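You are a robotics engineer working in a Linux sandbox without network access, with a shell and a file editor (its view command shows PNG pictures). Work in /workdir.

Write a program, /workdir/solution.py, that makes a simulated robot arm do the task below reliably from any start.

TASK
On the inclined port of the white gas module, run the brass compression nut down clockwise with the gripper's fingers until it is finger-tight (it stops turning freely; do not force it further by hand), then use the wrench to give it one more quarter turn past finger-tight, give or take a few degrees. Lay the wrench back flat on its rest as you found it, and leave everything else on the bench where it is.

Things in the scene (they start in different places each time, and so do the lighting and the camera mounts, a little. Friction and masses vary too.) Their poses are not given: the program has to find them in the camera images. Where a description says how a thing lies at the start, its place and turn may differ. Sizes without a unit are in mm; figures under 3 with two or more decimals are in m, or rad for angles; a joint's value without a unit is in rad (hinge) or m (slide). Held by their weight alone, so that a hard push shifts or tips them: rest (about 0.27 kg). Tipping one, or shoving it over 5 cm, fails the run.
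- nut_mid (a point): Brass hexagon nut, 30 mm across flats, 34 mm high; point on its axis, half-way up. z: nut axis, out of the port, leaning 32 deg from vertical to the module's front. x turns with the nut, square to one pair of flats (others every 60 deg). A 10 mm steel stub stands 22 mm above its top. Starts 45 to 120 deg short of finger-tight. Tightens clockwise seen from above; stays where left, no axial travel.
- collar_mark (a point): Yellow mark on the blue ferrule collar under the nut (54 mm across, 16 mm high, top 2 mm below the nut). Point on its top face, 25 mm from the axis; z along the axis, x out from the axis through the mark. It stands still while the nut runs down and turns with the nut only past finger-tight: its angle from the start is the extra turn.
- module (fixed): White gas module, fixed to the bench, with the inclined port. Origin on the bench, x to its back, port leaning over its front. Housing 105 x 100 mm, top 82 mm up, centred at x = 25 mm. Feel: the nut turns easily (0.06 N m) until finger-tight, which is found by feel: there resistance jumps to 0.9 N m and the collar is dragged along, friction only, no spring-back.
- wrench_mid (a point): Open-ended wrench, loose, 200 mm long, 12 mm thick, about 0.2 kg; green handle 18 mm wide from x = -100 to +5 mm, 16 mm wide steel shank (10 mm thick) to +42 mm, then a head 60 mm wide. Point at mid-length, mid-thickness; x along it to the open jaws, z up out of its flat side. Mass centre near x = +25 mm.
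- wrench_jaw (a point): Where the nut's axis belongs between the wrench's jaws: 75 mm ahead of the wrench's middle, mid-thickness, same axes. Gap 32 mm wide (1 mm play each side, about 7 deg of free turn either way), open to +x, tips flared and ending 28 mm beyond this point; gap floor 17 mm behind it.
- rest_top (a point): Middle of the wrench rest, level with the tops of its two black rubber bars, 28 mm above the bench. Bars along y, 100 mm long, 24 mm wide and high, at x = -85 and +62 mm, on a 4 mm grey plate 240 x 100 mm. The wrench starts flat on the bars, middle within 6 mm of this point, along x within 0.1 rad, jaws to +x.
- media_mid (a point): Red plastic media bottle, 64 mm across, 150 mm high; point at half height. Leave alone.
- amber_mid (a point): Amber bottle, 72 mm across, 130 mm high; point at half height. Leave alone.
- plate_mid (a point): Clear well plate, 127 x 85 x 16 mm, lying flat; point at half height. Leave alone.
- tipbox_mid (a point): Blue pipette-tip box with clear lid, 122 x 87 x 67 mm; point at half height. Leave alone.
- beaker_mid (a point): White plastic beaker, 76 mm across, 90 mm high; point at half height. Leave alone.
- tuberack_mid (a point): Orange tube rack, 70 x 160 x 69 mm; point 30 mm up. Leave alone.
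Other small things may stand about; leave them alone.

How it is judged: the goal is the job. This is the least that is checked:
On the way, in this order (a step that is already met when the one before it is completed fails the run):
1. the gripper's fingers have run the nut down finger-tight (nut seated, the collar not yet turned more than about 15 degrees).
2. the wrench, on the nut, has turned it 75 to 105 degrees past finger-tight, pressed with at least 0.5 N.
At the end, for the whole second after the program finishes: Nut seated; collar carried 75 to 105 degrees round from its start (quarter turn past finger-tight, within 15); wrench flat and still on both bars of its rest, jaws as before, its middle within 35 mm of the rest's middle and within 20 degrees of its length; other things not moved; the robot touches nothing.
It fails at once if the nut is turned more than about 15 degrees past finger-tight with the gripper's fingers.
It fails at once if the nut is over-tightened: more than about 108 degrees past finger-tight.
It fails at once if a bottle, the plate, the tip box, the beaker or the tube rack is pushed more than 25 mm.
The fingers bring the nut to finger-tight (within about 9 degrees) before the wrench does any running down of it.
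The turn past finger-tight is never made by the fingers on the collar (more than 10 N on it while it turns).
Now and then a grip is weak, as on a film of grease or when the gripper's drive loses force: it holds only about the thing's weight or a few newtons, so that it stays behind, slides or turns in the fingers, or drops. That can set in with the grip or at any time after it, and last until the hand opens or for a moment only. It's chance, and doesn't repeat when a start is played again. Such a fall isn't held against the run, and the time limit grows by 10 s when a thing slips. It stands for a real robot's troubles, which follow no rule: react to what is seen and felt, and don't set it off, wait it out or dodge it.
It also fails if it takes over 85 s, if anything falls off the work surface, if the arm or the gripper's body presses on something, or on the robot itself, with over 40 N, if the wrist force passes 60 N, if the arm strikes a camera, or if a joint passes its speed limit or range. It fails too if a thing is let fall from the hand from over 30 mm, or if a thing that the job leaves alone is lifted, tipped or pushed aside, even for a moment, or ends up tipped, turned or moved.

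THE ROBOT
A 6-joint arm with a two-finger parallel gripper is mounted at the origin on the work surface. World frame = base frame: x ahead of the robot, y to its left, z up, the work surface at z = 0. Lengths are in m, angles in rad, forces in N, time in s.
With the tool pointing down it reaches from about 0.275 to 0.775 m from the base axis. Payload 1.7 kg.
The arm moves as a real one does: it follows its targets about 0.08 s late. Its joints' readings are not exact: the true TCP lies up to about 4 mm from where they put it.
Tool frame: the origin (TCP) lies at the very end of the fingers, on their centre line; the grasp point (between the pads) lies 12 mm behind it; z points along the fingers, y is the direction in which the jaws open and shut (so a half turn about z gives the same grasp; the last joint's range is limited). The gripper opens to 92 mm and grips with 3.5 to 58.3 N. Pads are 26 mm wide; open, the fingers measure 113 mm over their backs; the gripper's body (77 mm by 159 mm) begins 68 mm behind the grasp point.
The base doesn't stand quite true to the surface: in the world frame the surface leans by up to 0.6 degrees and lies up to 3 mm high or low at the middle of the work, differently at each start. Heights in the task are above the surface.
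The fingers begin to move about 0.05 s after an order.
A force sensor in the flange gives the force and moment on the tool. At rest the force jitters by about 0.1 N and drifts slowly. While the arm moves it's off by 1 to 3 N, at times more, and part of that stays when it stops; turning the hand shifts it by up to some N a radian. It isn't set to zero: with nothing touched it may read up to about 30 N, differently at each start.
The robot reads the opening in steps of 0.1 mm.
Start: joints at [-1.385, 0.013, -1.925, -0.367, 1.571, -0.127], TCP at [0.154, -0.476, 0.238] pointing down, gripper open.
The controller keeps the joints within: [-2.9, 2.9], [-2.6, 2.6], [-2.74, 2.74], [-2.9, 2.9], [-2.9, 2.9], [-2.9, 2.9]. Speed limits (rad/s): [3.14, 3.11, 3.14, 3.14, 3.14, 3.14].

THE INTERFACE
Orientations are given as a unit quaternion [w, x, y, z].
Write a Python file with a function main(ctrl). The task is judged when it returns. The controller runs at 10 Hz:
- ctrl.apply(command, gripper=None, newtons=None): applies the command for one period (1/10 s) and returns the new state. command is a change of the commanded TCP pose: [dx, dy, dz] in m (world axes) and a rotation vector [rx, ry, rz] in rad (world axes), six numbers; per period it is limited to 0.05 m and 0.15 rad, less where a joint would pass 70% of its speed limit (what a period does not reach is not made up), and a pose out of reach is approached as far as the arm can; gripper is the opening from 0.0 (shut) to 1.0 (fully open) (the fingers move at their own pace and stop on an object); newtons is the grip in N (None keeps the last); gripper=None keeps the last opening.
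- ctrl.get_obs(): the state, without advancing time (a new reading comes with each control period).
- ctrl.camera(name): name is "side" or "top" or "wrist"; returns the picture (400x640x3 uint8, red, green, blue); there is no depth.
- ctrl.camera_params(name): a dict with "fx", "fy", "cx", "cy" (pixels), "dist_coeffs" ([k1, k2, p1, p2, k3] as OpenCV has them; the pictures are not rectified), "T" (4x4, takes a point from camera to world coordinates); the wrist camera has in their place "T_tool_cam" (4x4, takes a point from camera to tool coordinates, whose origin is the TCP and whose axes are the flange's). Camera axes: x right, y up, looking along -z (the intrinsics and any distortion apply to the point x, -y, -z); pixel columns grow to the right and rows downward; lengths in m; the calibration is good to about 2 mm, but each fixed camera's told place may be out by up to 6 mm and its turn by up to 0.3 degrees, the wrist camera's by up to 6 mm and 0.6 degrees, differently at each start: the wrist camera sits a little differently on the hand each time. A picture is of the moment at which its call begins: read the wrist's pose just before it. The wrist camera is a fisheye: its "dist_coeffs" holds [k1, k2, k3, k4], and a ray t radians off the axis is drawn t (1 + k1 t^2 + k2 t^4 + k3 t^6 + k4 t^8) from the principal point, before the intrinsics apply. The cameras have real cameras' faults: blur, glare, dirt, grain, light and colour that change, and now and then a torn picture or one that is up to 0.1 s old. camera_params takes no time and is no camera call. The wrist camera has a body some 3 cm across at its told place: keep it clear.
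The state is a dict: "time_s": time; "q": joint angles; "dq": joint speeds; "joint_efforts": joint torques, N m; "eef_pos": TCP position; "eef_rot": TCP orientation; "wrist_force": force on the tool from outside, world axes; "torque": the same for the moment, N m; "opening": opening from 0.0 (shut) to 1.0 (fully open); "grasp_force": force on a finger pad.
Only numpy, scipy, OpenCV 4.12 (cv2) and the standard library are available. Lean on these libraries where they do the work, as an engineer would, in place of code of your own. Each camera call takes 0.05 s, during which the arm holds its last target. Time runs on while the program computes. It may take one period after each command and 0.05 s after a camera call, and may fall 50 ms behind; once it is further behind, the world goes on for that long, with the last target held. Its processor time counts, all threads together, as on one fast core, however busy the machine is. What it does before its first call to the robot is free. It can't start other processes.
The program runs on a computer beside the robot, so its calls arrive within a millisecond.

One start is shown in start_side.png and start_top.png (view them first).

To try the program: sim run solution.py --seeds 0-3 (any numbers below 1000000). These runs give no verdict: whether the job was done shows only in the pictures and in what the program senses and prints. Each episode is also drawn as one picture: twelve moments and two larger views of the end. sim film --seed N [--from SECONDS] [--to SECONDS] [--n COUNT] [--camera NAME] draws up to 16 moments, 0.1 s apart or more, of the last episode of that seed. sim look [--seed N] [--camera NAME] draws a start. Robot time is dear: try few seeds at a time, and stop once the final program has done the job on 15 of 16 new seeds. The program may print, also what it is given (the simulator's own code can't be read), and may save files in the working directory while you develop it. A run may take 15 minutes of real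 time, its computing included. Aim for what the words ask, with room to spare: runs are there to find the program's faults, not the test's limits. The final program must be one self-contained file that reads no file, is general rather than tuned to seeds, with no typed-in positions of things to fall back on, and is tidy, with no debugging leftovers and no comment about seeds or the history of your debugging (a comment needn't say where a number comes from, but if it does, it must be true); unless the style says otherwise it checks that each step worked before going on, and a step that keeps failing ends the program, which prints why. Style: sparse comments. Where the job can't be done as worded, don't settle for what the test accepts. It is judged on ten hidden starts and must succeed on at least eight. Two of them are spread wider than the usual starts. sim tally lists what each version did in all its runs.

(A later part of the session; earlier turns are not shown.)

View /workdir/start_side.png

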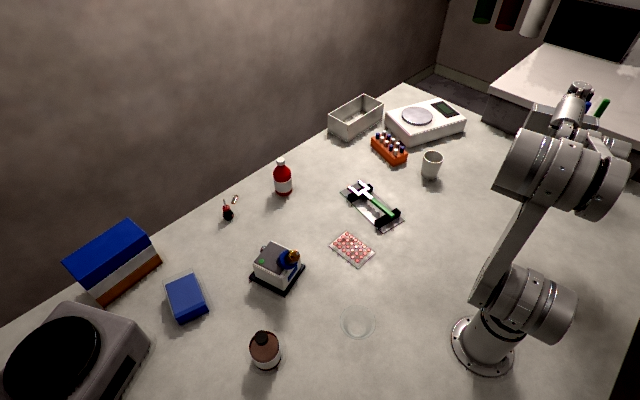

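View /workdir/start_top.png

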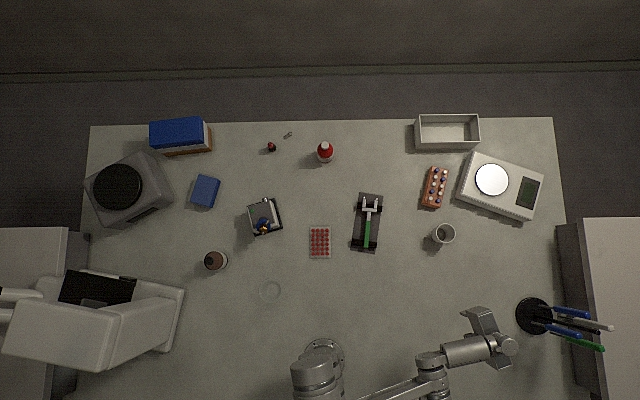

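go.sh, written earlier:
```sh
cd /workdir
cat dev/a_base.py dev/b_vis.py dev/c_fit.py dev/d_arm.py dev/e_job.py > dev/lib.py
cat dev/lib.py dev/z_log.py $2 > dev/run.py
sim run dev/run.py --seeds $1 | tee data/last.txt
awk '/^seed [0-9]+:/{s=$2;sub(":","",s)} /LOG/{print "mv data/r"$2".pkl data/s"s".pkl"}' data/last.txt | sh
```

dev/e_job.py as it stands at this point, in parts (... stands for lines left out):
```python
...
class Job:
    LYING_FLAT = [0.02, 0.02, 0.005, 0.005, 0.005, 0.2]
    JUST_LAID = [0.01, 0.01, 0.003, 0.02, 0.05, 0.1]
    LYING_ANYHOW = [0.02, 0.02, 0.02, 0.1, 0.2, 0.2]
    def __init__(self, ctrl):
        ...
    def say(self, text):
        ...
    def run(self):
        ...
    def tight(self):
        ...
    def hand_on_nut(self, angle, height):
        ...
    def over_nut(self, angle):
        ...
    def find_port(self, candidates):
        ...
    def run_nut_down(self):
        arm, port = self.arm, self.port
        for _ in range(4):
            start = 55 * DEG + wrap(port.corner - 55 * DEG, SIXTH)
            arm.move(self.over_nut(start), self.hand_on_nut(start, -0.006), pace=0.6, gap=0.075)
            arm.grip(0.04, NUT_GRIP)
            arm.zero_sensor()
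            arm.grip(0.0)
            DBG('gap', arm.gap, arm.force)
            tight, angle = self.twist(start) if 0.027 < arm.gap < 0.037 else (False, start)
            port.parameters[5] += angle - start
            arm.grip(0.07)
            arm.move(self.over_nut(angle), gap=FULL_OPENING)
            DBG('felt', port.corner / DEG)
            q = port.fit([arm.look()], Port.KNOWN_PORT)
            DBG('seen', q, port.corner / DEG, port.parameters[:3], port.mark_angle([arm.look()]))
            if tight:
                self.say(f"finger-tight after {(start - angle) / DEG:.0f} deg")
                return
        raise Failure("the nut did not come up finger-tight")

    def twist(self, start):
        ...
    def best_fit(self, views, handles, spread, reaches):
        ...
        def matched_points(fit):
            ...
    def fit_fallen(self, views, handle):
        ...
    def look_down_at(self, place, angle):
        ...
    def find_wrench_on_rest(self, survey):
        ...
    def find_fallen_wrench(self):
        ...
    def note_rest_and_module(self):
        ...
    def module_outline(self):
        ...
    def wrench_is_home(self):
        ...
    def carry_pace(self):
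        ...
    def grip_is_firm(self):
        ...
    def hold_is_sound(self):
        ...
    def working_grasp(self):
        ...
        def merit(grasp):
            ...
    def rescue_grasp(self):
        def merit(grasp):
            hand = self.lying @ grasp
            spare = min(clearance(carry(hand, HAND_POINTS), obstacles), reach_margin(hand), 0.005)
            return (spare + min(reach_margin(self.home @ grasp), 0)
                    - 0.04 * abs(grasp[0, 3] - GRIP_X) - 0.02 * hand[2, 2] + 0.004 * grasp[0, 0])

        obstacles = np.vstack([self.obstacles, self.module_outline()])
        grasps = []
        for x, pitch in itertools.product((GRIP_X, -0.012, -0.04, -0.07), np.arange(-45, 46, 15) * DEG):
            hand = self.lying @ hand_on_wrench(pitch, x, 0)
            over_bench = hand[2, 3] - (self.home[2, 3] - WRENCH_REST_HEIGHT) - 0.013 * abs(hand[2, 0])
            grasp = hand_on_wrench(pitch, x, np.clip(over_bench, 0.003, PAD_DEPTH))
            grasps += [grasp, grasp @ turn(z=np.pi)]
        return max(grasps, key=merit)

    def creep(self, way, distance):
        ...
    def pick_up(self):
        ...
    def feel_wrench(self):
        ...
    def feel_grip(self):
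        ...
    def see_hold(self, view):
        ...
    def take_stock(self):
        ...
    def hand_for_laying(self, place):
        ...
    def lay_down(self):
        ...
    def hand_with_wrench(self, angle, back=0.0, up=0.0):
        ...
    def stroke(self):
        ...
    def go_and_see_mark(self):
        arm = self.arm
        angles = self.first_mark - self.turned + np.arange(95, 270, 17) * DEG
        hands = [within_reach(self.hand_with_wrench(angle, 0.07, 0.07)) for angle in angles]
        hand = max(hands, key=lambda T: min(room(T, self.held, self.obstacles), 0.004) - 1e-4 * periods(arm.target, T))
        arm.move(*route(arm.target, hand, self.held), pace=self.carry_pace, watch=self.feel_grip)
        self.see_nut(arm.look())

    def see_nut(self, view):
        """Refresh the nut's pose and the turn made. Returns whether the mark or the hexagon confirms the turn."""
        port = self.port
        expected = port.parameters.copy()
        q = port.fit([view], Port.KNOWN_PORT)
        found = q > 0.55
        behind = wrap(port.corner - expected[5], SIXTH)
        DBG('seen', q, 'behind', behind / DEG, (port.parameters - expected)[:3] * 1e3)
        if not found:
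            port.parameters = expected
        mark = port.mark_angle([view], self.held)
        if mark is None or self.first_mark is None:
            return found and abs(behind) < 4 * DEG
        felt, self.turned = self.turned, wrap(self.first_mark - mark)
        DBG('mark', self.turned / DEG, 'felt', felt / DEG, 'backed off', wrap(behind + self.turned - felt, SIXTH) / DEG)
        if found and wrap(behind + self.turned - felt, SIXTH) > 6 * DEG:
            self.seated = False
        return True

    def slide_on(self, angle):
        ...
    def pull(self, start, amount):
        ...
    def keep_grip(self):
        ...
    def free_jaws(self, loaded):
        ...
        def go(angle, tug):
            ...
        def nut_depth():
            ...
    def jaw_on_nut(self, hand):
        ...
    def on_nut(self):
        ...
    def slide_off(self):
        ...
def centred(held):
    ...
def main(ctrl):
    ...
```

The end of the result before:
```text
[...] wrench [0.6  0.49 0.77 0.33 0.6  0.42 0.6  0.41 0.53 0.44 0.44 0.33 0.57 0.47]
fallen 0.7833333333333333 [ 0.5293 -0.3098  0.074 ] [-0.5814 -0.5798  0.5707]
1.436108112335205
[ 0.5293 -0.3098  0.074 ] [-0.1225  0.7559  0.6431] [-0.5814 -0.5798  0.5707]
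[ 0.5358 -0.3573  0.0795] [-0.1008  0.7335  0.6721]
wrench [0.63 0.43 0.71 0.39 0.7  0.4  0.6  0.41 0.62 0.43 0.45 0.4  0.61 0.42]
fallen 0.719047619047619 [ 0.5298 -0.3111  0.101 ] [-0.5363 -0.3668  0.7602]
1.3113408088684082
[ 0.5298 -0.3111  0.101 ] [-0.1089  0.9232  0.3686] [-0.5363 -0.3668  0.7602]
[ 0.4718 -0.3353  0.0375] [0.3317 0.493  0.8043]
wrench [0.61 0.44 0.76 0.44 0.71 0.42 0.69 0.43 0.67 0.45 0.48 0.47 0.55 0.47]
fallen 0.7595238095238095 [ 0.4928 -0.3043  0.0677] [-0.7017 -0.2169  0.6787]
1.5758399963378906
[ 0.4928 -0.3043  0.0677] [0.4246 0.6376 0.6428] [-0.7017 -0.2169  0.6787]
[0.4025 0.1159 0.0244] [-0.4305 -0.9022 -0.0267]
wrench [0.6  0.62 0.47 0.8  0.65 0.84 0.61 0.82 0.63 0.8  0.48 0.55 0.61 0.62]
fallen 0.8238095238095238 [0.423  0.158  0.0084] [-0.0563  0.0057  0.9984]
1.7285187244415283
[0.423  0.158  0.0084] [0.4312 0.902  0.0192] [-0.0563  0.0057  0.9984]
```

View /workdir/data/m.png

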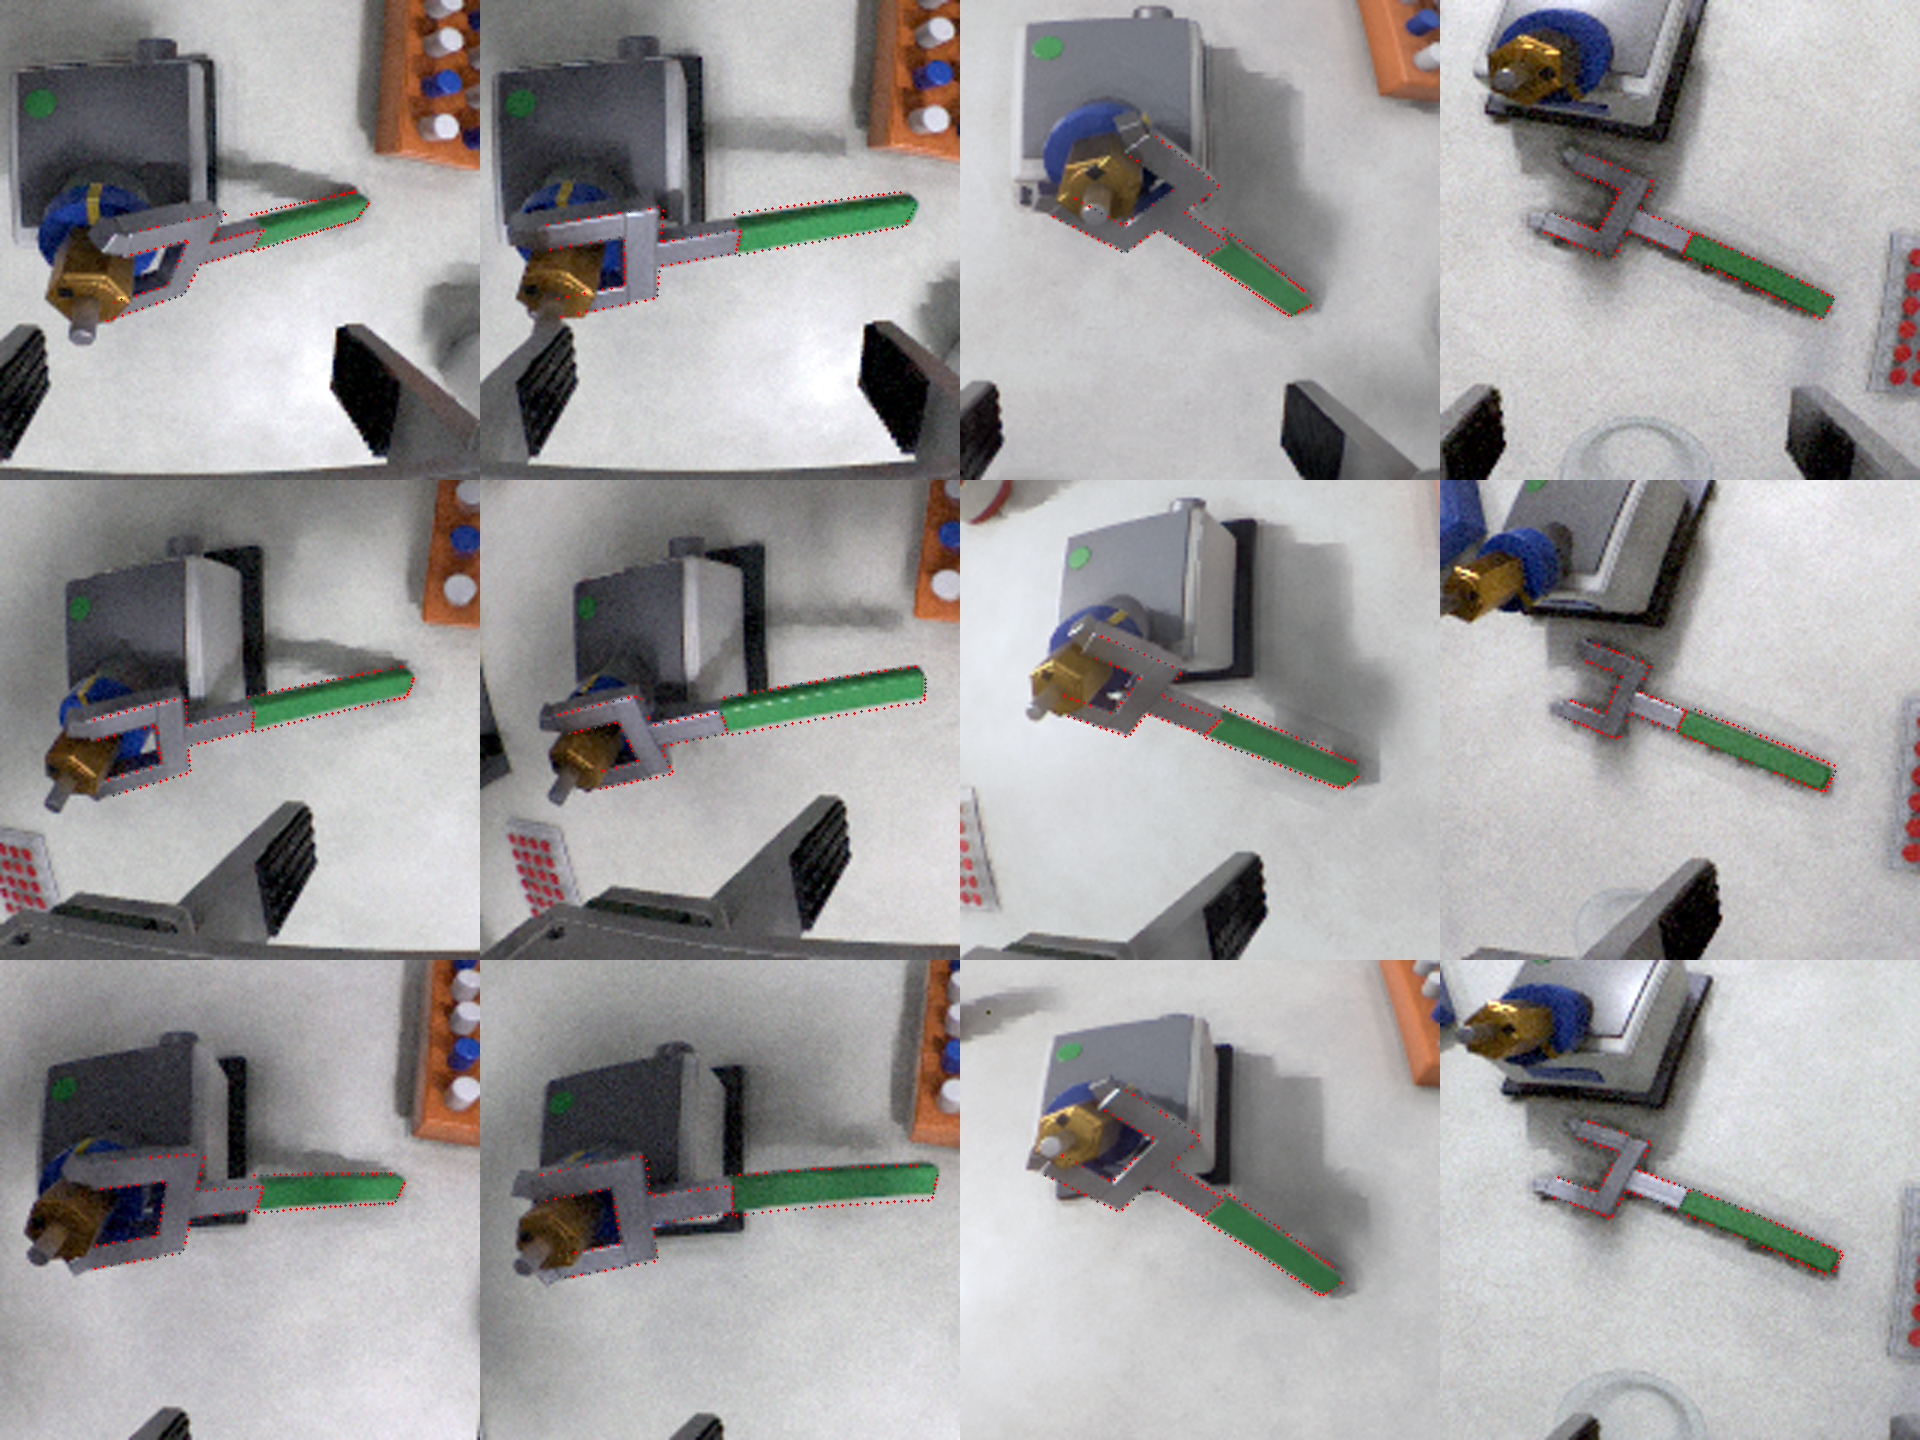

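```bash
cd /workdir; python3 - <<'E'
exec(open('dev/ed.py').read())
ed('e_job',(("            return (spare + min(reach","        obstacles = np.vstack([self.obstacles, self.m"),'''            awkward = (0.04 * abs(grasp[0, 3] - GRIP_X) + 0.02 * grasp[0, 2] ** 2
                       + 0.015 * hand[2, 2] - 0.004 * grasp[0, 0])
            return spare + min(reach_margin(self.home @ grasp), 0) - awkward

'''))
E
sh dev/go.sh 20,24 dev/w_drop2.py | grep -v -e "\] port"  -e "\] felt" -e insert -e pulled -e LOG -e "wrench \[" -e gap
```

```text
seed 20: ran (80.08 s, 2.77 s of it while the program computed)
  peaks (forces smoothed over 0.04 s; joint_speed as a share of its limit): {'wrist_N': 21.57, 'joint_speed': 0.52}
  printed:
      5.8 s  nut at [ 0.517 -0.234  0.128], outline match 0.92
       [13.7] seen 0.9436619718309859 -152.81185591379756 [ 0.5172 -0.2342  0.1282] 6.213372137099813
     13.8 s  finger-tight after 109 deg
       [16.7] close [0.5663 0.0848 0.0334] 0.8878504672897196 grasp 0.0 [ 0.023  0.    -0.015]
       [20.3] hold 0.83756787 0.8375678658485413 [0. 0. 0.]
       [20.3] plan 0.0068695585585221266 87.1881440862024 1.0
       [24.5] hold 0.5680742 0.5765729417800903 [-0.5  0.   0. ]
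       [24.5] seen 0.9313725490196079 behind -0.9629583849704283 [0.0709 1.2013 2.1078]
       [24.5] mark -1.0000000000000395 felt 0.0 backed off -1.962958384970468
       [27.1] INJECT drop
     27.2 s  the grip is weak
     27.6 s  the fingers are empty
       [33.5] fallen 0.780952380952381 [ 0.5319 -0.3086  0.0745] [-0.5969 -0.6023  0.53  ]
       [36.2] close [ 0.5318 -0.3089  0.0717] 0.946969696969697 grasp -0.25881904510252074 [-0.0159  0.     -0.0145]
     39.0 s  the wrench is still on the nut
       [42.3] hold 0.5107428 0.5107427835464478 [0. 0. 0.]
       [42.3] seen 0.8541666666666666 behind -0.04185581682547748 [0.703  0.9967 0.6104]
       [46.0] hold 0.4411039 0.4442391564846039 [-0.5  0.   0. ]
       [48.7] down [ 0.0006 -0.0003 -0.0005]
       [49.9] home 0.8880597014925373 [-0.0873 -0.3779  1.1684  0.6481 -0.3873 -0.2747]
       [50.9] close [0.5665 0.085  0.0334] 0.9345794392523364 grasp 0.0 [ 0.023  0.    -0.015]
       [54.5] hold 0.86446494 0.8644649386405945 [0. 0. 0.]
       [54.5] plan 0.010832155443995151 86.18332988440655 1.0
       [57.5] hold 0.55772805 0.5593921348816829 [ 0.      0.     -1.5001]
       [57.5] seen 0.8431372549019608 behind 0.35420167791571366 [-0.9366 -0.7878 -0.6152]
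       [57.5] mark -1.0000000000000395 felt -1.0000000000000395 backed off 0.35420167791571366
       [60.6] on [ 0.0449 -2.9774  0.4305] [0. 0. 0.] [-0.2026 -0.2761 -0.5291]
       [62.0] bite -16.712645076604694
       [68.1] tug 0.007199999999999999 14.399999999999999
       [71.5] hold 0.58814174 0.6128396665818172 [ 0.5     0.     -1.5001]
       [71.5] seen 0.9655172413793104 behind 0.6641960896635624 [ 1.4026 -2.8078 -0.2022]
       [71.5] mark 90.0 felt 89.72981294364065 backed off 0.9343831460229125
       [74.1] hold 0.5482307 0.5583221788814793 [0.     0.     2.5002]
       [76.6] down [ 0.0006 -0.0002  0.0012]
       [78.6] home 1.0 [ 1.3646  0.3779  1.357   0.1169 -0.355  -0.6247]
     78.6 s  done: 90 deg past finger-tight, wrench on its rest
seed 24: ran (82.36 s, 2.76 s of it while the program computed)
  peaks (forces smoothed over 0.04 s; joint_speed as a share of its limit): {'wrist_N': 17.93, 'joint_speed': 0.5}
  printed:
      5.8 s  nut at [ 0.526 -0.249  0.124], outline match 0.90
       [14.2] seen 0.9154929577464789 -78.45627772892158 [ 0.5259 -0.25    0.125 ] 5.445427266222308
     14.3 s  finger-tight after 112 deg
       [18.0] close [0.5511 0.287  0.0376] 0.845360824742268 grasp 0.0 [ 0.023  0.    -0.015]
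       [21.6] hold 0.9093551 0.9117719933754879 [ 0.      0.     -1.5001]
       [21.6] plan 0.00688532265176455 41.543722271078416 1.0
       [26.4] hold 0.54836494 0.5483649373054504 [0. 0. 0.]
       [26.4] seen 0.9090909090909091 behind 0.2593583421130209 [1.0792 2.1325 3.0569]
       [26.4] mark -0.9999999999999887 felt 0.0 backed off -0.7406416578869678
       [29.1] INJECT drop
     29.2 s  the grip is weak
     29.6 s  the fingers are empty
       [34.9] fallen 0.8047619047619048 [ 0.4924 -0.3055  0.0673] [-0.6948 -0.22    0.6847]
       [37.1] close [ 0.4896 -0.3058  0.0677] 0.8811881188118812 grasp -0.25881904510252074 [ 0.0191  0.     -0.0145]
     39.8 s  the wrench is still on the nut
       [43.2] hold 0.6293153 0.6293153166770935 [0. 0. 0.]
       [43.2] seen 0.9743589743589743 behind -0.06602366189624811 [-0.2472  0.306   0.0828]
       [43.2] mark -0.9999999999999887 felt -0.9999999999999887 backed off -0.06602366189624811
       [47.7] hold 0.42641792 0.42641791701316833 [0. 0. 0.]
       [50.2] down [0.0008 0.0001 0.0039]
       [51.4] home 0.8415841584158416 [-0.7911  0.4201  2.9791 -0.429  -0.1331 -0.1069]
       [52.3] close [0.5501 0.2866 0.0369] 0.8350515463917526 grasp 0.0 [ 0.023  0.    -0.015]
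       [55.9] hold 0.9170894 0.9170894026756287 [0. 0. 0.]
       [55.9] plan 0.010040963732932288 41.73705695129519 1.0
       [59.4] hold 0.55748767 0.5574876666069031 [0. 0. 0.]
       [59.4] seen 0.92 behind -0.35530231256286804 [ 0.0428 -0.4533 -0.1453]
       [59.4] mark -0.9999999999999887 felt -0.9999999999999887 backed off -0.35530231256286804
       [62.6] on [-1.7201 -2.1041  0.5737] [0. 0. 0.] [ 0.0926 -0.6462 -0.0183]
       [64.1] bite -17.731459156142396
       [70.3] tug 0.0081 15.200000000000008
       [73.8] hold 0.63487744 0.6348774433135986 [0. 0. 0.]
       [73.8] seen 0.9302325581395349 behind 1.181767432636317 [-0.3243 -3.8795 -1.7633]
       [73.8] mark 88.99999999999996 felt 89.74458993964437 backed off 0.4371774929919102
       [76.6] hold 0.6631827 0.6631826758384705 [0. 0. 0.]
       [79.0] down [0.001  0.0001 0.0022]
       [80.9] home 0.9285714285714286 [ 1.3221 -0.1609  0.5725 -0.4231 -0.9666 -0.3609]
     80.9 s  done: 89 deg past finger-tight, wrench on its rest
seed 20 drawn, picture: /workdir/pics/film_33_20.png
seed 24 drawn, picture: /workdir/pics/film_33_24.png
2 run
```

```bash
cd /workdir; python3 - <<'E'
exec(open('dev/ed.py').read())
ed('e_job',("            q = port.fit([arm.look()], Port.KNOWN_PORT)\n","            self.see_nut(arm.look())\n"),
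("            DBG('seen', q, port.corner / DEG, port.parameters[:3], port.mark_angle([arm.look()]))\n",""),
("        q = port.fit([view], Port.KNOWN_PORT)\n        found = q > 0.55\n","        found = port.fit([view], Port.KNOWN_PORT) > 0.55\n"),("DBG('seen', q,","DBG('seen', found,"),
('''self.say(f"finger-tight after {(start - angle) / DEG:.0f} deg")''','''self.say(f"finger-tight after {(start - angle) / DEG:.0f} deg, collar moved {self.turned / DEG:.0f} deg")'''),
("            return found and abs(behind) < 4 * DEG\n",'''            self.say(f"mark hidden, hexagon {behind / DEG:.0f} deg from where it was felt to be")
            return found and abs(behind) < 4 * DEG
'''),
("        if found and wrap(behind + self.turned - felt, SIXTH) > 6 * DEG:\n",'''        backed_off = wrap(behind + self.turned - felt, SIXTH)
        self.say(f"mark at {self.turned / DEG:.0f} deg, nut backed off {backed_off / DEG:.0f} deg")
        if found and backed_off > 6 * DEG:
'''),
(''', collar moved {self.turned / DEG:.0f} deg")''','")'))
E
cat > dev/mk.sh <<'E'
cd /workdir; cat dev/a_base.py dev/b_vis.py dev/c_fit.py dev/d_arm.py dev/e_job.py | grep -v "^ *DBG(" > solution.py; python3 -c "import solution"; awk 'length>120{print FILENAME": "FNR}' solution.py; wc -l solution.py
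E
sh dev/mk.sh; sed -n '/-- the arm/,$p' solution.py | head -330
```

```bash
cd /workdir; sleep 2; sed -n '/-- the arm/,$p' solution.py | tail -n +331; head -42 solution.py
```

```text
solution.py: 674
1211 solution.py
# ---------------------------------------------------------------- the arm

class Arm:
    def __init__(self, ctrl):
        self.ctrl = ctrl
        self.state = ctrl.get_obs()
        self.target = self.pose
        self.lens = ctrl.camera_params("wrist")
        self.mount = np.array(self.lens["T_tool_cam"])
        self.bias = None
        self.tare = np.zeros(6)
        self.give = np.zeros(3)
        self.readings, self.bias_terms = [], []

    @property
    def pose(self):
        T = shift(*self.state["eef_pos"])
        T[:3, :3] = Rotation.from_quat(self.state["eef_rot"], scalar_first=True).as_matrix()
        return T

    @property
    def gap(self):
        return self.state["opening"] * FULL_OPENING

    @property
    def force(self):
        return self.readings[-1][:3] - self.tare[:3]

    def torque_about(self, frame):
        """Moment on the tool about the frame's z axis. Its zero drifts as the hand turns."""
        lever = carry(self.pose, [0, 0, -SENSOR_BEHIND_TCP]) - frame[:3, 3]
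        return (self.readings[-1][3:] - self.tare[3:] + np.cross(lever, self.force)) @ frame[:3, 2]

    def calibrate_sensor(self):
        """Fit the force's offsets, one fixed in the hand and one in the world, to the free motion so far."""
        forces = np.array(self.readings)[:, :3].ravel()
        self.bias = np.linalg.lstsq(np.vstack(self.bias_terms), forces, rcond=None)[0]
        self.step()

    def zero_sensor(self):
        self.tare = np.mean(self.readings[-2:], axis=0)
        self.give = np.zeros(3)

    def step(self, goal=None, gap=None, newtons=None):
        """One period towards the goal, no faster than the controller can follow."""
        goal = self.target if goal is None else goal
        delta = difference(self.target, goal) / max(1, 0.95 * periods(self.target, goal))
        self.state = self.ctrl.apply(delta, None if gap is None else gap / FULL_OPENING, newtons)
        self.target = displaced(self.target, delta)
        self.bias_terms.append(np.c_[self.pose[:3, :3], np.eye(3)])
        offset = 0 if self.bias is None else self.bias_terms[-1] @ self.bias
        self.readings.append(np.r_[self.state["wrist_force"] - offset, self.state["torque"]])

    def comply(self, goal, insist=np.zeros(3)):
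        """One period towards the goal, giving way to forces except along the direction `insist`."""
        force = self.force - insist * (self.force @ insist)
        self.give += 0.00007 * force * max(0, 1 - 2.0 / (norm(force) + 1e-9))
        self.step(shift(*self.give) @ goal)

    def settle(self):
        for count in range(8):
            self.step()
            if count and np.abs(self.state["dq"]).max() < 0.02:
                break

    def move(self, *waypoints, pace=1.0, gap=None, watch=None):
        path = [self.target]
        for waypoint in waypoints:
            # Long turns go by the joints, so that the last one stays within its range.
            a, b = joints(path[-1]), joints(waypoint)
            if abs(b[5] - a[5]) > 2.5:
                path += [tool_pose(q) for q in np.linspace(a, b, 5)[1:-1]]
            path.append(waypoint)
        marks = np.cumsum([0] + [periods(a, b) + 1e-6 for a, b in zip(path, path[1:])])
        count = int(max(marks[-1] / pace + 4, 4 * np.sqrt(marks[-1] / pace)))
        speeds = np.minimum(np.minimum(np.arange(count, 0, -1), np.arange(count) + 1), 4)
        for at in np.interp(np.cumsum(speeds) / speeds.sum() * marks[-1], marks, np.arange(len(path))):
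            leg = min(int(at), len(path) - 2)
            self.step(displaced(path[leg], difference(path[leg], path[leg + 1]) * (at - leg)), gap)
            if self.bias is not None and norm(self.readings[-1][:3]) > 25:
                self.step(shift(*0.0002 * self.readings[-1][:3]) @ self.pose)
                raise Mishap("the hand ran into something")
            if watch:
                watch()
        for _ in range(10):
            if periods(self.target, path[-1]) > 1e-3:
                self.step(path[-1])
        self.settle()

    def grip(self, gap, newtons=None):
        for count in range(15):
            before = self.gap
            self.step(gap=gap, newtons=newtons)
            if count >= 2 and abs(self.gap - before) < 0.0003:
                break

    def look(self):
        self.state = self.ctrl.get_obs()
        return View(self.picture("wrist"), self.lens, self.mount, self.pose)

    def survey(self):
        lenses = {name: self.ctrl.camera_params(name) for name in ("top", "side")}
        return [View(self.picture(name), lens, np.array(lens["T"])) for name, lens in lenses.items()]

    def picture(self, name):
        """The median of three frames, which drops a torn or stale one."""
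        a, b, c = (self.ctrl.camera(name) for _ in range(3))
        return np.maximum(np.minimum(a, b), np.minimum(np.maximum(a, b), c))


def periods(A, B):
    """Control periods from pose A to pose B at full speed."""
    delta = difference(A, B)
    return max(norm(delta[:3]) / 0.042, norm(delta[3:]) / 0.135, np.abs(joints(B) - joints(A)).max() / 0.16)


# ---------------------------------------------------------------- planning

BODY_POINTS = [*itertools.product((-0.04, 0, 0.04), (-0.08, -0.04, 0, 0.04, 0.08), (-0.08, -0.13)), (0.085, 0, -0.15)]
HAND_POINTS = BODY_POINTS + [(0, -0.02, 0), (0, 0.02, 0)]
WRENCH_SPINE = np.array([(x, 0, 0) for x in np.linspace(-0.1, 0.1, 9)])


def swept_points(hand, held):
    points = HAND_POINTS if held is None else np.vstack([HAND_POINTS, carry(held, WRENCH_SPINE)])
    return carry(hand, points)


def route(start, goal, held=None):
    """Waypoints up, across above everything on the bench, and down to the goal."""
    def raised(T):
        return within_reach(shift(z=max(0, CARRY_HEIGHT - swept_points(T, held)[:, 2].min())) @ T)

    return [raised(tool_pose(q)) for q in np.linspace(joints(raised(start)), joints(raised(goal)), 7)] + [goal]


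def hand_on_wrench(pitch, x=GRIP_X, depth=PAD_DEPTH):
    """The tool's pose in the wrench's frame, camera towards the jaws; GRIP_X is by the mass centre."""
    return shift(x) @ turn(y=pitch) @ shift(z=-depth) @ DOWN


def wrench_on_nut(frame, angle, back=0.0, up=0.0):
    return frame @ turn(z=angle) @ shift(-JAW_X - back, 0, up)


def clearance(points, obstacles):
    aside = norm(points[:, None, :2] - obstacles[:, :2], axis=-1) - obstacles[:, 2] - 0.012
    above = points[:, None, 2] - obstacles[:, 3] - 0.008
    return np.maximum(aside, above).min()


def room(hand, held, obstacles):
    q = joints(hand)
    forearm_end = (turn(z=q[0]) @ shift(z=SHOULDER_Z) @ turn(y=q[1]) @ shift(z=UPPER_ARM)
                   @ turn(y=-q[2]) @ shift(z=FOREARM))
    under_wrist = carry(forearm_end, [(0, y, 0) for y in (-0.06, 0, 0.06, 0.1)]) - [0, 0, 0.055]
    points = np.vstack([swept_points(hand, held), under_wrist])
    return min(clearance(points, obstacles), points[:, 2].min() - 0.025, reach_margin(hand) + 0.005)


def plan_stroke(port, held, amount, obstacles):
    """The flats from which a stroke has most room: that room in m, and the wrench's starting angle."""
    options = []
    for start in wrap(port.corner + SIXTH * np.arange(6)):
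        end = start - amount - LOST_MOTION
        if end > -170 * DEG:
            stations = [(start, STANDOFF, 0.05), (start, STANDOFF), (start, STANDOFF / 2), (end, 0.015), (end, 0.015, 0.055)]
            stations += [(angle,) for angle in np.linspace(start, end, 8)]
            least = min(room(wrench_on_nut(port.frame, *s) @ inv(held), held, obstacles) for s in stations)
            options.append((min(least, 0.016) - 0.001 * abs(start + end), start))
    return max(options)


# ---------------------------------------------------------------- the job

class Job:
    LYING_FLAT = [0.02, 0.02, 0.005, 0.005, 0.005, 0.2]
    JUST_LAID = [0.01, 0.01, 0.003, 0.02, 0.05, 0.1]
    LYING_ANYHOW = [0.02, 0.02, 0.02, 0.1, 0.2, 0.2]

    def __init__(self, ctrl):
        self.arm = Arm(ctrl)
        self.port = None
        self.obstacles = None
        self.home = None
        self.lying = None
        self.held = None
        self.hold = None
        self.hold_is_known = False
        self.fit_for_work = False
        self.taken_from = None
        self.first_mark = None
        self.turned = 0.0
        self.seated = True
        self.wedged = False
        self.strokes = 0

    def say(self, text):
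        print(f"{self.arm.state['time_s']:5.1f} s  {text}")

    def run(self):
        views = self.arm.survey()
        self.obstacles = spot_obstacles(views)
        self.find_port(spot_nut(views))
        self.run_nut_down()
        self.home = self.lying = self.find_wrench_on_rest(views)
        self.note_rest_and_module()
        for _ in range(16):
            if self.tight and self.wrench_is_home:
                self.say(f"done: {self.turned / DEG:.0f} deg past finger-tight, wrench on its rest")
                return
            try:
                if self.held is None:
                    self.pick_up()
                elif self.on_nut:
                    self.say("the wrench is still on the nut")
                    self.slide_off()
                elif not self.tight and self.hold_is_sound and self.strokes < MAX_STROKES:
                    self.stroke()
                else:
                    self.lay_down()
                    if not self.tight and self.strokes >= MAX_STROKES:
                        raise Failure(f"the wrench turned the nut only {self.turned / DEG:.0f} deg")
            except Mishap as mishap:
                self.say(mishap)
                self.take_stock()
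        raise Failure("the wrench keeps slipping or catching")

    @property
    def tight(self):
        allowance = 5.5 * DEG if self.arm.state["time_s"] < LAST_STROKE_TIME else 12 * DEG
        return self.seated and self.turned > QUARTER_TURN - allowance

    # ------------------------------------------------------------ the nut, by hand

    def hand_on_nut(self, angle, height):
        return self.port.frame @ turn(z=angle) @ shift(z=height) @ DOWN

    def over_nut(self, angle):
        return within_reach(self.hand_on_nut(angle, 0.055))

    def find_port(self, candidates):
        arm = self.arm
        for rough in candidates[:3]:
            arm.move(*route(arm.target, within_reach(shift(*rough) @ shift(-0.045, 0, 0.075) @ DOWN)))
            views = [arm.look()]
            guess = first_guess_of_port(views[0], rough)
            if guess is None:
                continue
            self.port = port = Port(*guess, arm.mount)
            if port.fit_any_angle(views, Port.KNOWN_CAMERA, (7, 4, 2)) < 0.5:
                continue
            # Turning the hand between views separates the camera's offset from the nut's place.
            for angle in -50 * DEG, 60 * DEG:
                arm.move(self.over_nut(angle))
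                views.append(arm.look())
            port.fit(views, Port.FREE, (8, 4))
            quality = port.fit_any_angle(views, Port.FREE, (3, 2))
            if quality > 0.6:
                port.fit(views, Port.FREE, (2, 2))
                arm.mount = port.mount
                arm.calibrate_sensor()
                self.first_mark = port.mark_angle(views)
                self.say(f"nut at {port.frame[:3, 3].round(3)}, outline match {quality:.2f}")
                return
        raise Failure("the nut was not found")

    def run_nut_down(self):
        arm, port = self.arm, self.port
        for _ in range(4):
            start = 55 * DEG + wrap(port.corner - 55 * DEG, SIXTH)
            arm.move(self.over_nut(start), self.hand_on_nut(start, -0.006), pace=0.6, gap=0.075)
            arm.grip(0.04, NUT_GRIP)
            arm.zero_sensor()
            arm.grip(0.0)
            tight, angle = self.twist(start) if 0.027 < arm.gap < 0.037 else (False, start)
            port.parameters[5] += angle - start
            arm.grip(0.07)
            arm.move(self.over_nut(angle), gap=FULL_OPENING)
            self.see_nut(arm.look())
            if tight:
                self.say(f"finger-tight after {(start - angle) / DEG:.0f} deg")
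                return
        raise Failure("the nut did not come up finger-tight")

    def twist(self, start):
        """Turn the gripped nut until it resists. Returns whether it did, and the hand's angle."""
        arm, frame = self.arm, self.port.frame
        narrowest, free_angle, torques = arm.gap, start, [0.04] * 3
        for angle in start - np.arange(1, 140, 2.5) * DEG:
            arm.comply(self.hand_on_nut(angle, -0.006))
            narrowest = min(narrowest, arm.gap)
            torques.append(arm.torque_about(frame))
            if torques[-1] > torques[-4] + 0.2:
                arm.step()
                if arm.torque_about(frame) > torques[-4] + 0.15:
                    return True, free_angle
            if arm.gap > narrowest + 0.0025 or norm(arm.force) > 30:
                break
            if arm.gap < narrowest + 0.0005:
                free_angle = heading(inv(frame) @ arm.pose)
        return False, free_angle

    # ------------------------------------------------------------ handling the wrench

    def best_fit(self, views, handles, spread, reaches):
        """The wrench's pose and its match, from guesses at the handle's pose that may be end for end."""
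        def matched_points(fit):
            return fit[1] * sum(len(wrench_outline(view, fit[0], self.arm.gap / 2)[0]) for view in views)

        fits = [fit_wrench(views, handle @ turn(z=flip) @ shift(-HANDLE_X), spread, self.arm.gap / 2, reaches)
                for handle in handles for flip in (0, np.pi)]
        return max(fits, key=matched_points)

    def fit_fallen(self, views, handle):
        half_gap = self.arm.gap / 2
        pose, _ = fit_wrench(views, handle @ shift(-HANDLE_X), [0.03, 0.03, 0.03, 0.01, 0.4, 0.4], half_gap,
                             (14, 10, 6, 3), handle_only=True)
        handles = [pose @ shift(HANDLE_X) @ turn(x=roll * DEG) for roll in range(-60, 61, 20)]
        pose, _ = self.best_fit(views, handles, self.LYING_ANYHOW, (5, 2.5))
        pose, quality = fit_wrench(views, pose, self.LYING_ANYHOW, half_gap, (4, 2.5, 2))
        return pose if quality > 0.55 else None

    def look_down_at(self, place, angle):
        arm = self.arm
        goal = within_reach(shift(*place[:2], CARRY_HEIGHT) @ turn(z=angle) @ DOWN)
        arm.move(*route(arm.target, goal), gap=FULL_OPENING)
        return arm.look()

    def find_wrench_on_rest(self, survey):
```

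```text
        for group in survey, survey[:1], survey[1:]:
            handle = spot_handle(group, WRENCH_REST_HEIGHT)
            if handle is not None:
                views = [self.look_down_at(carry(handle, [-0.02, 0, 0]), heading(handle))]
                closer = spot_handle(views, WRENCH_REST_HEIGHT)
                pose, quality = self.best_fit(views, [handle if closer is None else closer], self.LYING_FLAT,
                                              (6, 4, 2.5, 2))
                if quality > 0.55:
                    return pose
        raise Failure("the wrench was not found")

    def find_fallen_wrench(self):
        arm = self.arm
        first = self.look_down_at(arm.target[:3, 3] - [0.06, 0, 0], 0)
        for view in [first] + arm.survey():
            handle = spot_handle([view], 0.02)
            if handle is None:
                continue
            place = handle[:3, 3]
            views = [self.look_down_at(place[:2] + offset, 0) for offset in ([-0.04, 0.07], [-0.11, 0], [-0.04, -0.07])]
            handle = triangulate_handle(views, place)
            pose = None if handle is None else self.fit_fallen(views, handle)
            if pose is not None:
                return pose
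        raise Failure("the fallen wrench was not found")

    def note_rest_and_module(self):
        """Swap what the survey made of the module and the rest for the rest's bars."""
        places = self.obstacles[:, :2]
        on_rest = (np.abs((places - self.home[:2, 3]) @ self.home[:2, :2]) < [0.13, 0.065]).all(1)
        on_module = norm(places - carry(self.port.frame, [0.04, 0, 0])[:2], axis=1) < 0.085
        bars = carry(self.home, [(x, y, 0) for x in (-0.085, 0.062) for y in (-0.04, 0, 0.04)])
        self.obstacles = np.vstack([self.obstacles[~on_rest & ~on_module], [(*bar[:2], 0.025, 0.03) for bar in bars]])

    def module_outline(self):
        base = shift(*self.port.parameters[:3]) @ turn(z=self.port.parameters[3])
        parts = [(x, y, 0.02, 0.082) for x in (0.025, 0.06, 0.095) for y in (-0.033, 0, 0.033)]
        parts += [(-0.005, 0, 0.02, 0.165), (0.015, 0, 0.027, 0.13)]
        return np.array([(*carry(base, [x, y, 0])[:2], radius, height) for x, y, radius, height in parts])

    @property
    def wrench_is_home(self):
        if self.lying is None:
            return False
        off = np.abs(difference(np.eye(4), inv(self.home) @ self.lying))
        return bool((off < [0.012, 0.015, 0.008, 0.15, 0.08, 0.15]).all())

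    @property
    def carry_pace(self):
        return 0.6 if self.arm.state["time_s"] < 45 else 0.9

    @property
    def grip_is_firm(self):
        return self.arm.state["grasp_force"] > 0.6 * WRENCH_GRIP

    @property
    def hold_is_sound(self):
        x, _, z = carry(inv(self.held), [0, 0, -PAD_DEPTH])
        return (self.fit_for_work and self.grip_is_firm and self.hold_is_known
                and self.held[0, 0] > np.cos(37 * DEG) and abs(x - GRIP_X) < 0.01 and abs(z) < 0.008)

    def working_grasp(self):
        """Leaning the hand over the jaws keeps the arm from folding up at a nearby port."""
        def merit(grasp):
            hand = self.lying @ grasp
            spare = plan_stroke(self.port, inv(grasp), QUARTER_TURN - self.turned, self.obstacles)[0]
            beside = clearance(carry(hand, BODY_POINTS), self.obstacles) + 0.025
            return min(spare, beside, reach_margin(hand)) - 0.03 * grasp[0, 2] ** 2

        grasps = [hand_on_wrench(pitch * DEG) for pitch in (0, 12, 24)] + [hand_on_wrench(32 * DEG, 0.021, 0.01)]
        return max(grasps, key=merit)

    def rescue_grasp(self):
        def merit(grasp):
            hand = self.lying @ grasp
            spare = min(clearance(carry(hand, HAND_POINTS), obstacles), reach_margin(hand), 0.005)
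            awkward = (0.04 * abs(grasp[0, 3] - GRIP_X) + 0.02 * grasp[0, 2] ** 2
                       + 0.015 * hand[2, 2] - 0.004 * grasp[0, 0])
            return spare + min(reach_margin(self.home @ grasp), 0) - awkward

        obstacles = np.vstack([self.obstacles, self.module_outline()])
        grasps = []
        for x, pitch in itertools.product((GRIP_X, -0.012, -0.04, -0.07), np.arange(-45, 46, 15) * DEG):
            hand = self.lying @ hand_on_wrench(pitch, x, 0)
            over_bench = hand[2, 3] - (self.home[2, 3] - WRENCH_REST_HEIGHT) - 0.013 * abs(hand[2, 0])
            grasp = hand_on_wrench(pitch, x, np.clip(over_bench, 0.003, PAD_DEPTH))
            grasps += [grasp, grasp @ turn(z=np.pi)]
        return max(grasps, key=merit)

    def creep(self, way, distance):
        """Move slowly along `way` until the distance is covered or something is touched."""
        arm = self.arm
        arm.zero_sensor()
        start = arm.target
        for gone in np.linspace(0, distance, int(distance / 0.002) + 2)[1:]:
            arm.step(shift(*way * gone) @ start)
            if -arm.force @ way > 5:
                arm.step(shift(*-0.0005 * way) @ arm.pose)
                break
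        arm.settle()

    def pick_up(self):
        arm = self.arm
        grasp = self.working_grasp() if self.wrench_is_home else self.rescue_grasp()
        above = within_reach(self.lying @ grasp @ shift(z=-0.05))
        nearby = self.wrench_is_home and norm(above[:2, 3] - arm.target[:2, 3]) < 0.1
        arm.move(*([above] if nearby else route(arm.target, above)), gap=0.06)
        spread = self.LYING_FLAT if self.wrench_is_home else np.multiply(self.LYING_ANYHOW, 0.1)
        pose, quality = fit_wrench([arm.look()], self.lying, spread, arm.gap / 2, (4, 2.5, 2))
        if quality > 0.55:
            self.lying = pose
        last_bit = 0.012 - grasp[2, 3]
        arm.move(self.lying @ grasp @ shift(z=-last_bit), pace=0.4, gap=0.036)
        self.creep(arm.target[:3, 2], last_bit)
        arm.grip(0.0, WRENCH_GRIP)
        self.held = centred(inv(arm.pose) @ self.lying)
        self.hold, self.hold_is_known = Hold(arm.look(), self.held), True
        self.fit_for_work = self.wrench_is_home
        self.taken_from, self.lying = self.lying, None
        self.feel_grip()
        if not self.on_nut:
            arm.move(shift(z=0.015) @ arm.target, pace=0.2, watch=self.feel_grip)
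            self.see_hold(arm.look())

    def feel_wrench(self):
        if self.arm.gap < 0.008:
            raise Mishap("the fingers are empty")

    def feel_grip(self):
        self.feel_wrench()
        if not self.grip_is_firm:
            raise Mishap("the grip is weak")

    def see_hold(self, view):
        self.held, match = self.hold.locate(view, self.held)
        self.hold_is_known = match > 0.28

    def take_stock(self):
        arm = self.arm
        arm.settle()
        if self.held is not None and arm.gap >= 0.008:
            self.see_hold(arm.look())
        else:
            self.held, self.wedged = None, False
            arm.move(within_reach(arm.target @ shift(z=-0.03)), pace=0.5)
            self.lying = self.find_fallen_wrench()

    def hand_for_laying(self, place):
        """The hand's pose that lays the wrench at `place`, and whether the hand's lean had to be limited."""
        grasp = inv(self.held) @ shift(z=-PAD_DEPTH)
        pitch = np.arctan2(-grasp[0, 2], -grasp[2, 2])
        excess = pitch - np.clip(pitch, -20 * DEG, 35 * DEG)
        grasp = displaced(grasp, np.array([0, 0, 0, 0, -excess, 0]))
        return place @ grasp @ shift(z=PAD_DEPTH), abs(excess) > 2 * DEG

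    def lay_down(self):
        """Put the wrench on its rest, or straight back if the grip failed as it was lifted."""
        arm = self.arm
        wrench = arm.target @ self.held
        not_carried = norm((wrench - self.taken_from)[:2, 3]) < 0.03
        place = self.taken_from if not_carried and not self.grip_is_firm else self.home
        goal, askew = self.hand_for_laying(place)
        if norm((wrench - place)[:2, 3]) > 0.03 or norm(difference(arm.target, goal)[3:]) > 0.2:
            arm.move(*route(arm.target, shift(z=0.08) @ goal, self.held), pace=self.carry_pace, watch=self.feel_wrench)
            self.see_hold(arm.look())
            goal, askew = self.hand_for_laying(place)
        level = self.hold_is_known and not askew
        height = np.clip(arm.target[2, 3] - goal[2, 3], 0.002, 0.012 if level else 0.07)
        arm.move(shift(z=height) @ goal, pace=0.25, watch=self.feel_wrench)
        if not level:
            # A light grip lets the wrench swing flat as it lands.
            arm.grip(0.0, 10.0)
        self.creep(np.array([0, 0, -1.0]), height + (0.006 if self.grip_is_firm else 0))
        arm.grip(0.036)
        self.held, self.lying = None, place
        arm.move(within_reach(arm.target @ shift(z=-0.05)), pace=0.4)
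        if self.wrench_is_home and self.tight:
            arm.move(within_reach(shift(z=0.1) @ place @ shift(-0.03) @ DOWN), gap=FULL_OPENING)
        self.lying, quality = fit_wrench([arm.look()], place, self.JUST_LAID, arm.gap / 2)
        if quality < 0.65:
            self.lying = self.find_fallen_wrench()

    # ------------------------------------------------------------ the nut, by wrench

    def hand_with_wrench(self, angle, back=0.0, up=0.0):
        return wrench_on_nut(self.port.frame, angle, back, up) @ inv(self.held)

    def stroke(self):
        """Put the wrench on the nut, turn what is left of the quarter turn or half of that, and take it off."""
        arm, port = self.arm, self.port
        for share in 1.0, 0.5:
            spare, start = plan_stroke(port, self.held, share * (QUARTER_TURN - self.turned), self.obstacles)
            if spare > -0.006:
                break
        self.strokes += 1
        if spare < -0.025:
            self.say("no room to swing the wrench as it is held")
            return self.lay_down()
        arm.move(*route(arm.target, self.hand_with_wrench(start, STANDOFF, 0.05), self.held),
                 self.hand_with_wrench(start, STANDOFF), pace=self.carry_pace, watch=self.feel_grip)
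        view = arm.look()
        self.see_hold(view)
        self.see_nut(view)
        if self.tight or not self.hold_is_sound:
            return
        start += wrap(port.corner - start, SIXTH)
        arm.move(self.hand_with_wrench(start, STANDOFF - 0.008), watch=self.feel_grip)
        arm.zero_sensor()
        try:
            if self.slide_on(start):
                self.pull(start, max(share * (QUARTER_TURN - self.turned), 0))
            else:
                self.say("the jaws did not go on")
                self.fit_for_work = self.strokes < 2
        except Mishap as mishap:
            self.feel_wrench()
            self.say(mishap)
        self.slide_off()

    def go_and_see_mark(self):
        arm = self.arm
        angles = self.first_mark - self.turned + np.arange(95, 270, 17) * DEG
        hands = [within_reach(self.hand_with_wrench(angle, 0.07, 0.07)) for angle in angles]
        hand = max(hands, key=lambda T: min(room(T, self.held, self.obstacles), 0.004) - 1e-4 * periods(arm.target, T))
        arm.move(*route(arm.target, hand, self.held), pace=self.carry_pace, watch=self.feel_grip)
        self.see_nut(arm.look())

    def see_nut(self, view):
        """Refresh the nut's pose and the turn made. Returns whether the mark or the hexagon confirms the turn."""
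        port = self.port
        expected = port.parameters.copy()
        found = port.fit([view], Port.KNOWN_PORT) > 0.55
        behind = wrap(port.corner - expected[5], SIXTH)
        if not found:
            port.parameters = expected
        mark = port.mark_angle([view], self.held)
        if mark is None or self.first_mark is None:
            self.say(f"mark hidden, hexagon {behind / DEG:.0f} deg from where it was felt to be")
            return found and abs(behind) < 4 * DEG
        felt, self.turned = self.turned, wrap(self.first_mark - mark)
        backed_off = wrap(behind + self.turned - felt, SIXTH)
        self.say(f"mark at {self.turned / DEG:.0f} deg, nut backed off {backed_off / DEG:.0f} deg")
        if found and backed_off > 6 * DEG:
            self.seated = False
        return True

    def slide_on(self, angle):
        arm = self.arm
        for back in np.linspace(STANDOFF - 0.01, JAW_SHORT, 20):
            arm.comply(self.hand_with_wrench(angle, back))
            self.feel_grip()
            if norm(arm.force) > 18:
                break
        arm.settle()
        jaw = self.jaw_on_nut(arm.pose)[:3, 3]
        return norm(jaw[:2]) < 0.008

    def pull(self, start, amount):
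        """Take up the play, then turn the nut by `amount` from where it first resists."""
        arm, port = self.arm, self.port
        frame, before, corner = port.frame, self.turned, port.corner
        angle, reached, bite, torques = start, start, None, [0.0] * 6
        while angle > start - (50 * DEG if bite is None else start - bite + amount + 5 * DEG) and norm(arm.force) < 35:
            left = np.inf if bite is None else amount - (bite - reached)
            if left < 0.7 * DEG:
                break
            angle -= 1.0 * DEG if bite is None else np.clip(0.4 * left, 0.5 * DEG, 2 * DEG)
            arm.comply(self.hand_with_wrench(angle, JAW_SHORT))
            self.keep_grip()
            self.feel_grip()
            reached = angle + wrap(heading(inv(frame) @ arm.pose @ self.held) - angle)
            torques.append(arm.torque_about(frame))
            if bite is None and torques[-1] > 0.6:
                bite, self.seated, self.wedged = reached - WIND_UP, True, True
            if bite is not None:
                self.turned = before + max(bite - reached, 0)
                port.parameters[5] = corner - (self.turned - before)
                if max(torques[-4:]) < torques[-7] - 0.6:
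                    raise Mishap("the jaws lost the nut")

    def keep_grip(self):
        """Renew a weak grip on the spot while the nut, wedged in the jaws, holds the wrench up."""
        if self.wedged and not self.grip_is_firm:
            self.feel_wrench()
            self.say("the grip is weak: gripping again on the nut")
            self.arm.grip(0.03)
            self.arm.grip(0.0)
            self.see_hold(self.arm.look())

    def free_jaws(self, loaded):
        """Free the nut that the load has wedged in the jaws, then seat it again lightly. Returns the angle."""
        arm = self.arm
        # Tugging back and to the left while turning back unloads the corner that has to slide.
        tug_way = np.array([-0.85, 0.53, 0])

        def go(angle, tug):
            way = wrench_on_nut(self.port.frame, angle)[:3, :3] @ tug_way
            arm.comply(shift(*way * tug) @ self.hand_with_wrench(angle, JAW_SHORT), insist=way * (tug > 0))
            self.keep_grip()
            return -arm.force @ way

        def nut_depth():
            return inv(self.jaw_on_nut(arm.pose))[0, 3]

        for angle in loaded + np.arange(1, 6) * 1.6 * DEG:
            tension = go(angle, 0)
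        depth, tug = nut_depth(), 0.0
        while nut_depth() < depth + 0.003 and angle < loaded + 30 * DEG:
            angle, tug = angle + 0.8 * DEG, tug + 0.0009 * (tension < 27)
            tension = go(angle, tug)
        self.wedged = False
        for angle, tug in np.linspace([angle, tug], [loaded + 10.5 * DEG, 0], 6)[1:]:
            go(angle, tug)
        go(angle, 0)
        unloaded = arm.torque_about(self.port.frame)
        while angle > loaded + 7 * DEG and arm.torque_about(self.port.frame) < unloaded + 0.12:
            angle -= 1 * DEG
            go(angle, 0)
        for slack in 0, 2 * DEG, 3.5 * DEG:
            go(angle + slack, 0)
        return angle + slack

    def jaw_on_nut(self, hand):
        return inv(self.port.frame) @ hand @ self.held @ shift(JAW_X)

    @property
    def on_nut(self):
        return norm(self.jaw_on_nut(self.arm.pose)[:3, 3]) < 0.04

    def slide_off(self):
        """Draw the jaws off the nut, sideways or, where that is cramped, upwards, and check the turn."""
        arm = self.arm
        jaw = self.jaw_on_nut(shift(*-arm.give) @ arm.target)
        angle, back = heading(jaw), norm(jaw[:2, 3])
        if jaw[2, 2] < np.cos(5 * DEG):
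            tilted, square = shift(*-arm.give) @ arm.target, self.hand_with_wrench(angle, back)
            for share in np.linspace(0, 1, 11)[1:]:
                arm.comply(displaced(tilted, share * difference(tilted, square)))
        if self.wedged and back < 0.015:
            angle, back = self.free_jaws(angle), JAW_SHORT
        self.wedged = False
        loose, clear = np.array([back + 0.012, 0]), np.array([STANDOFF + 0.004, 0.025])
        if back < 0.01 and room(self.hand_with_wrench(angle, *clear), self.held, self.obstacles) < 0:
            clear = np.array([loose[0], 0.055])
        outward = -wrench_on_nut(self.port.frame, angle)[:3, 0]
        for station in [*np.linspace([back, 0], loose, 7)[1:], *np.linspace(loose, clear, 14)]:
            arm.comply(self.hand_with_wrench(angle, *station), insist=outward)
            self.feel_wrench()
            if -arm.force @ outward > 24:
                break
        arm.settle()
        view = arm.look()
        self.see_hold(view)
        self.wedged = self.on_nut
        if not self.wedged and not self.see_nut(view) and self.first_mark is not None:
            self.go_and_see_mark()


def centred(held):
    """The wrench's pose in the hand, squared up between the pads."""
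    along = held[:3, 0] * [1, 0, 1] / norm(held[[0, 2], 0])
    across = np.array([0, np.sign(held[1, 1]), 0])
    squared = shift(held[0, 3], 0, held[2, 3])
    squared[:3, :3] = np.c_[along, across, np.cross(along, across)]
    return squared


def main(ctrl):
    cv2.setNumThreads(1)
    job = Job(ctrl)
    try:
        job.run()
    except (Failure, Mishap) as failure:
        job.say(f"stopped: {failure}")
"""Run the gas port's nut down by hand, add a quarter turn with the wrench, put the wrench back."""
import itertools

import cv2
import numpy as np
from scipy import ndimage
from scipy.optimize import least_squares
from scipy.spatial.transform import Rotation

DEG = np.pi / 180
SIXTH = 60 * DEG

PORT_LEAN = 32 * DEG
NUT_SEARCH_HEIGHT = 0.13
WRENCH_REST_HEIGHT = 0.034
JAW_X = 0.075
HANDLE_X = -0.0475
GRIP_X = 0.023
PAD_DEPTH = 0.015
SENSOR_BEHIND_TCP = 0.21
FULL_OPENING = 0.092
LOST_MOTION = 16 * DEG  # the jaws' play and the wind-up together
WIND_UP = 3.5 * DEG  # hand travel between feeling the nut resist and the collar moving
QUARTER_TURN = 90 * DEG
STANDOFF = 0.052
JAW_SHORT = 0.003  # keeps the gap's floor off the nut's corner
CARRY_HEIGHT = 0.185
MAX_STROKES = 5
LAST_STROKE_TIME = 62.0
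NUT_GRIP, WRENCH_GRIP = 16.0, 58.0

SHOULDER_Z, SIDE_OFFSET, UPPER_ARM, FOREARM, WRIST_LINK, HAND = 0.2596, 0.0632, 0.3156, 0.3135, 0.1994, 0.224
FLANGE_TO_TOOL = np.array([[0.0, -1, 0], [0, 0, -1], [1, 0, 0]])


class Failure(Exception):
    """A step that cannot be completed."""


class Mishap(Exception):
    """A slip or a bump, after which the job takes stock and goes on."""
```

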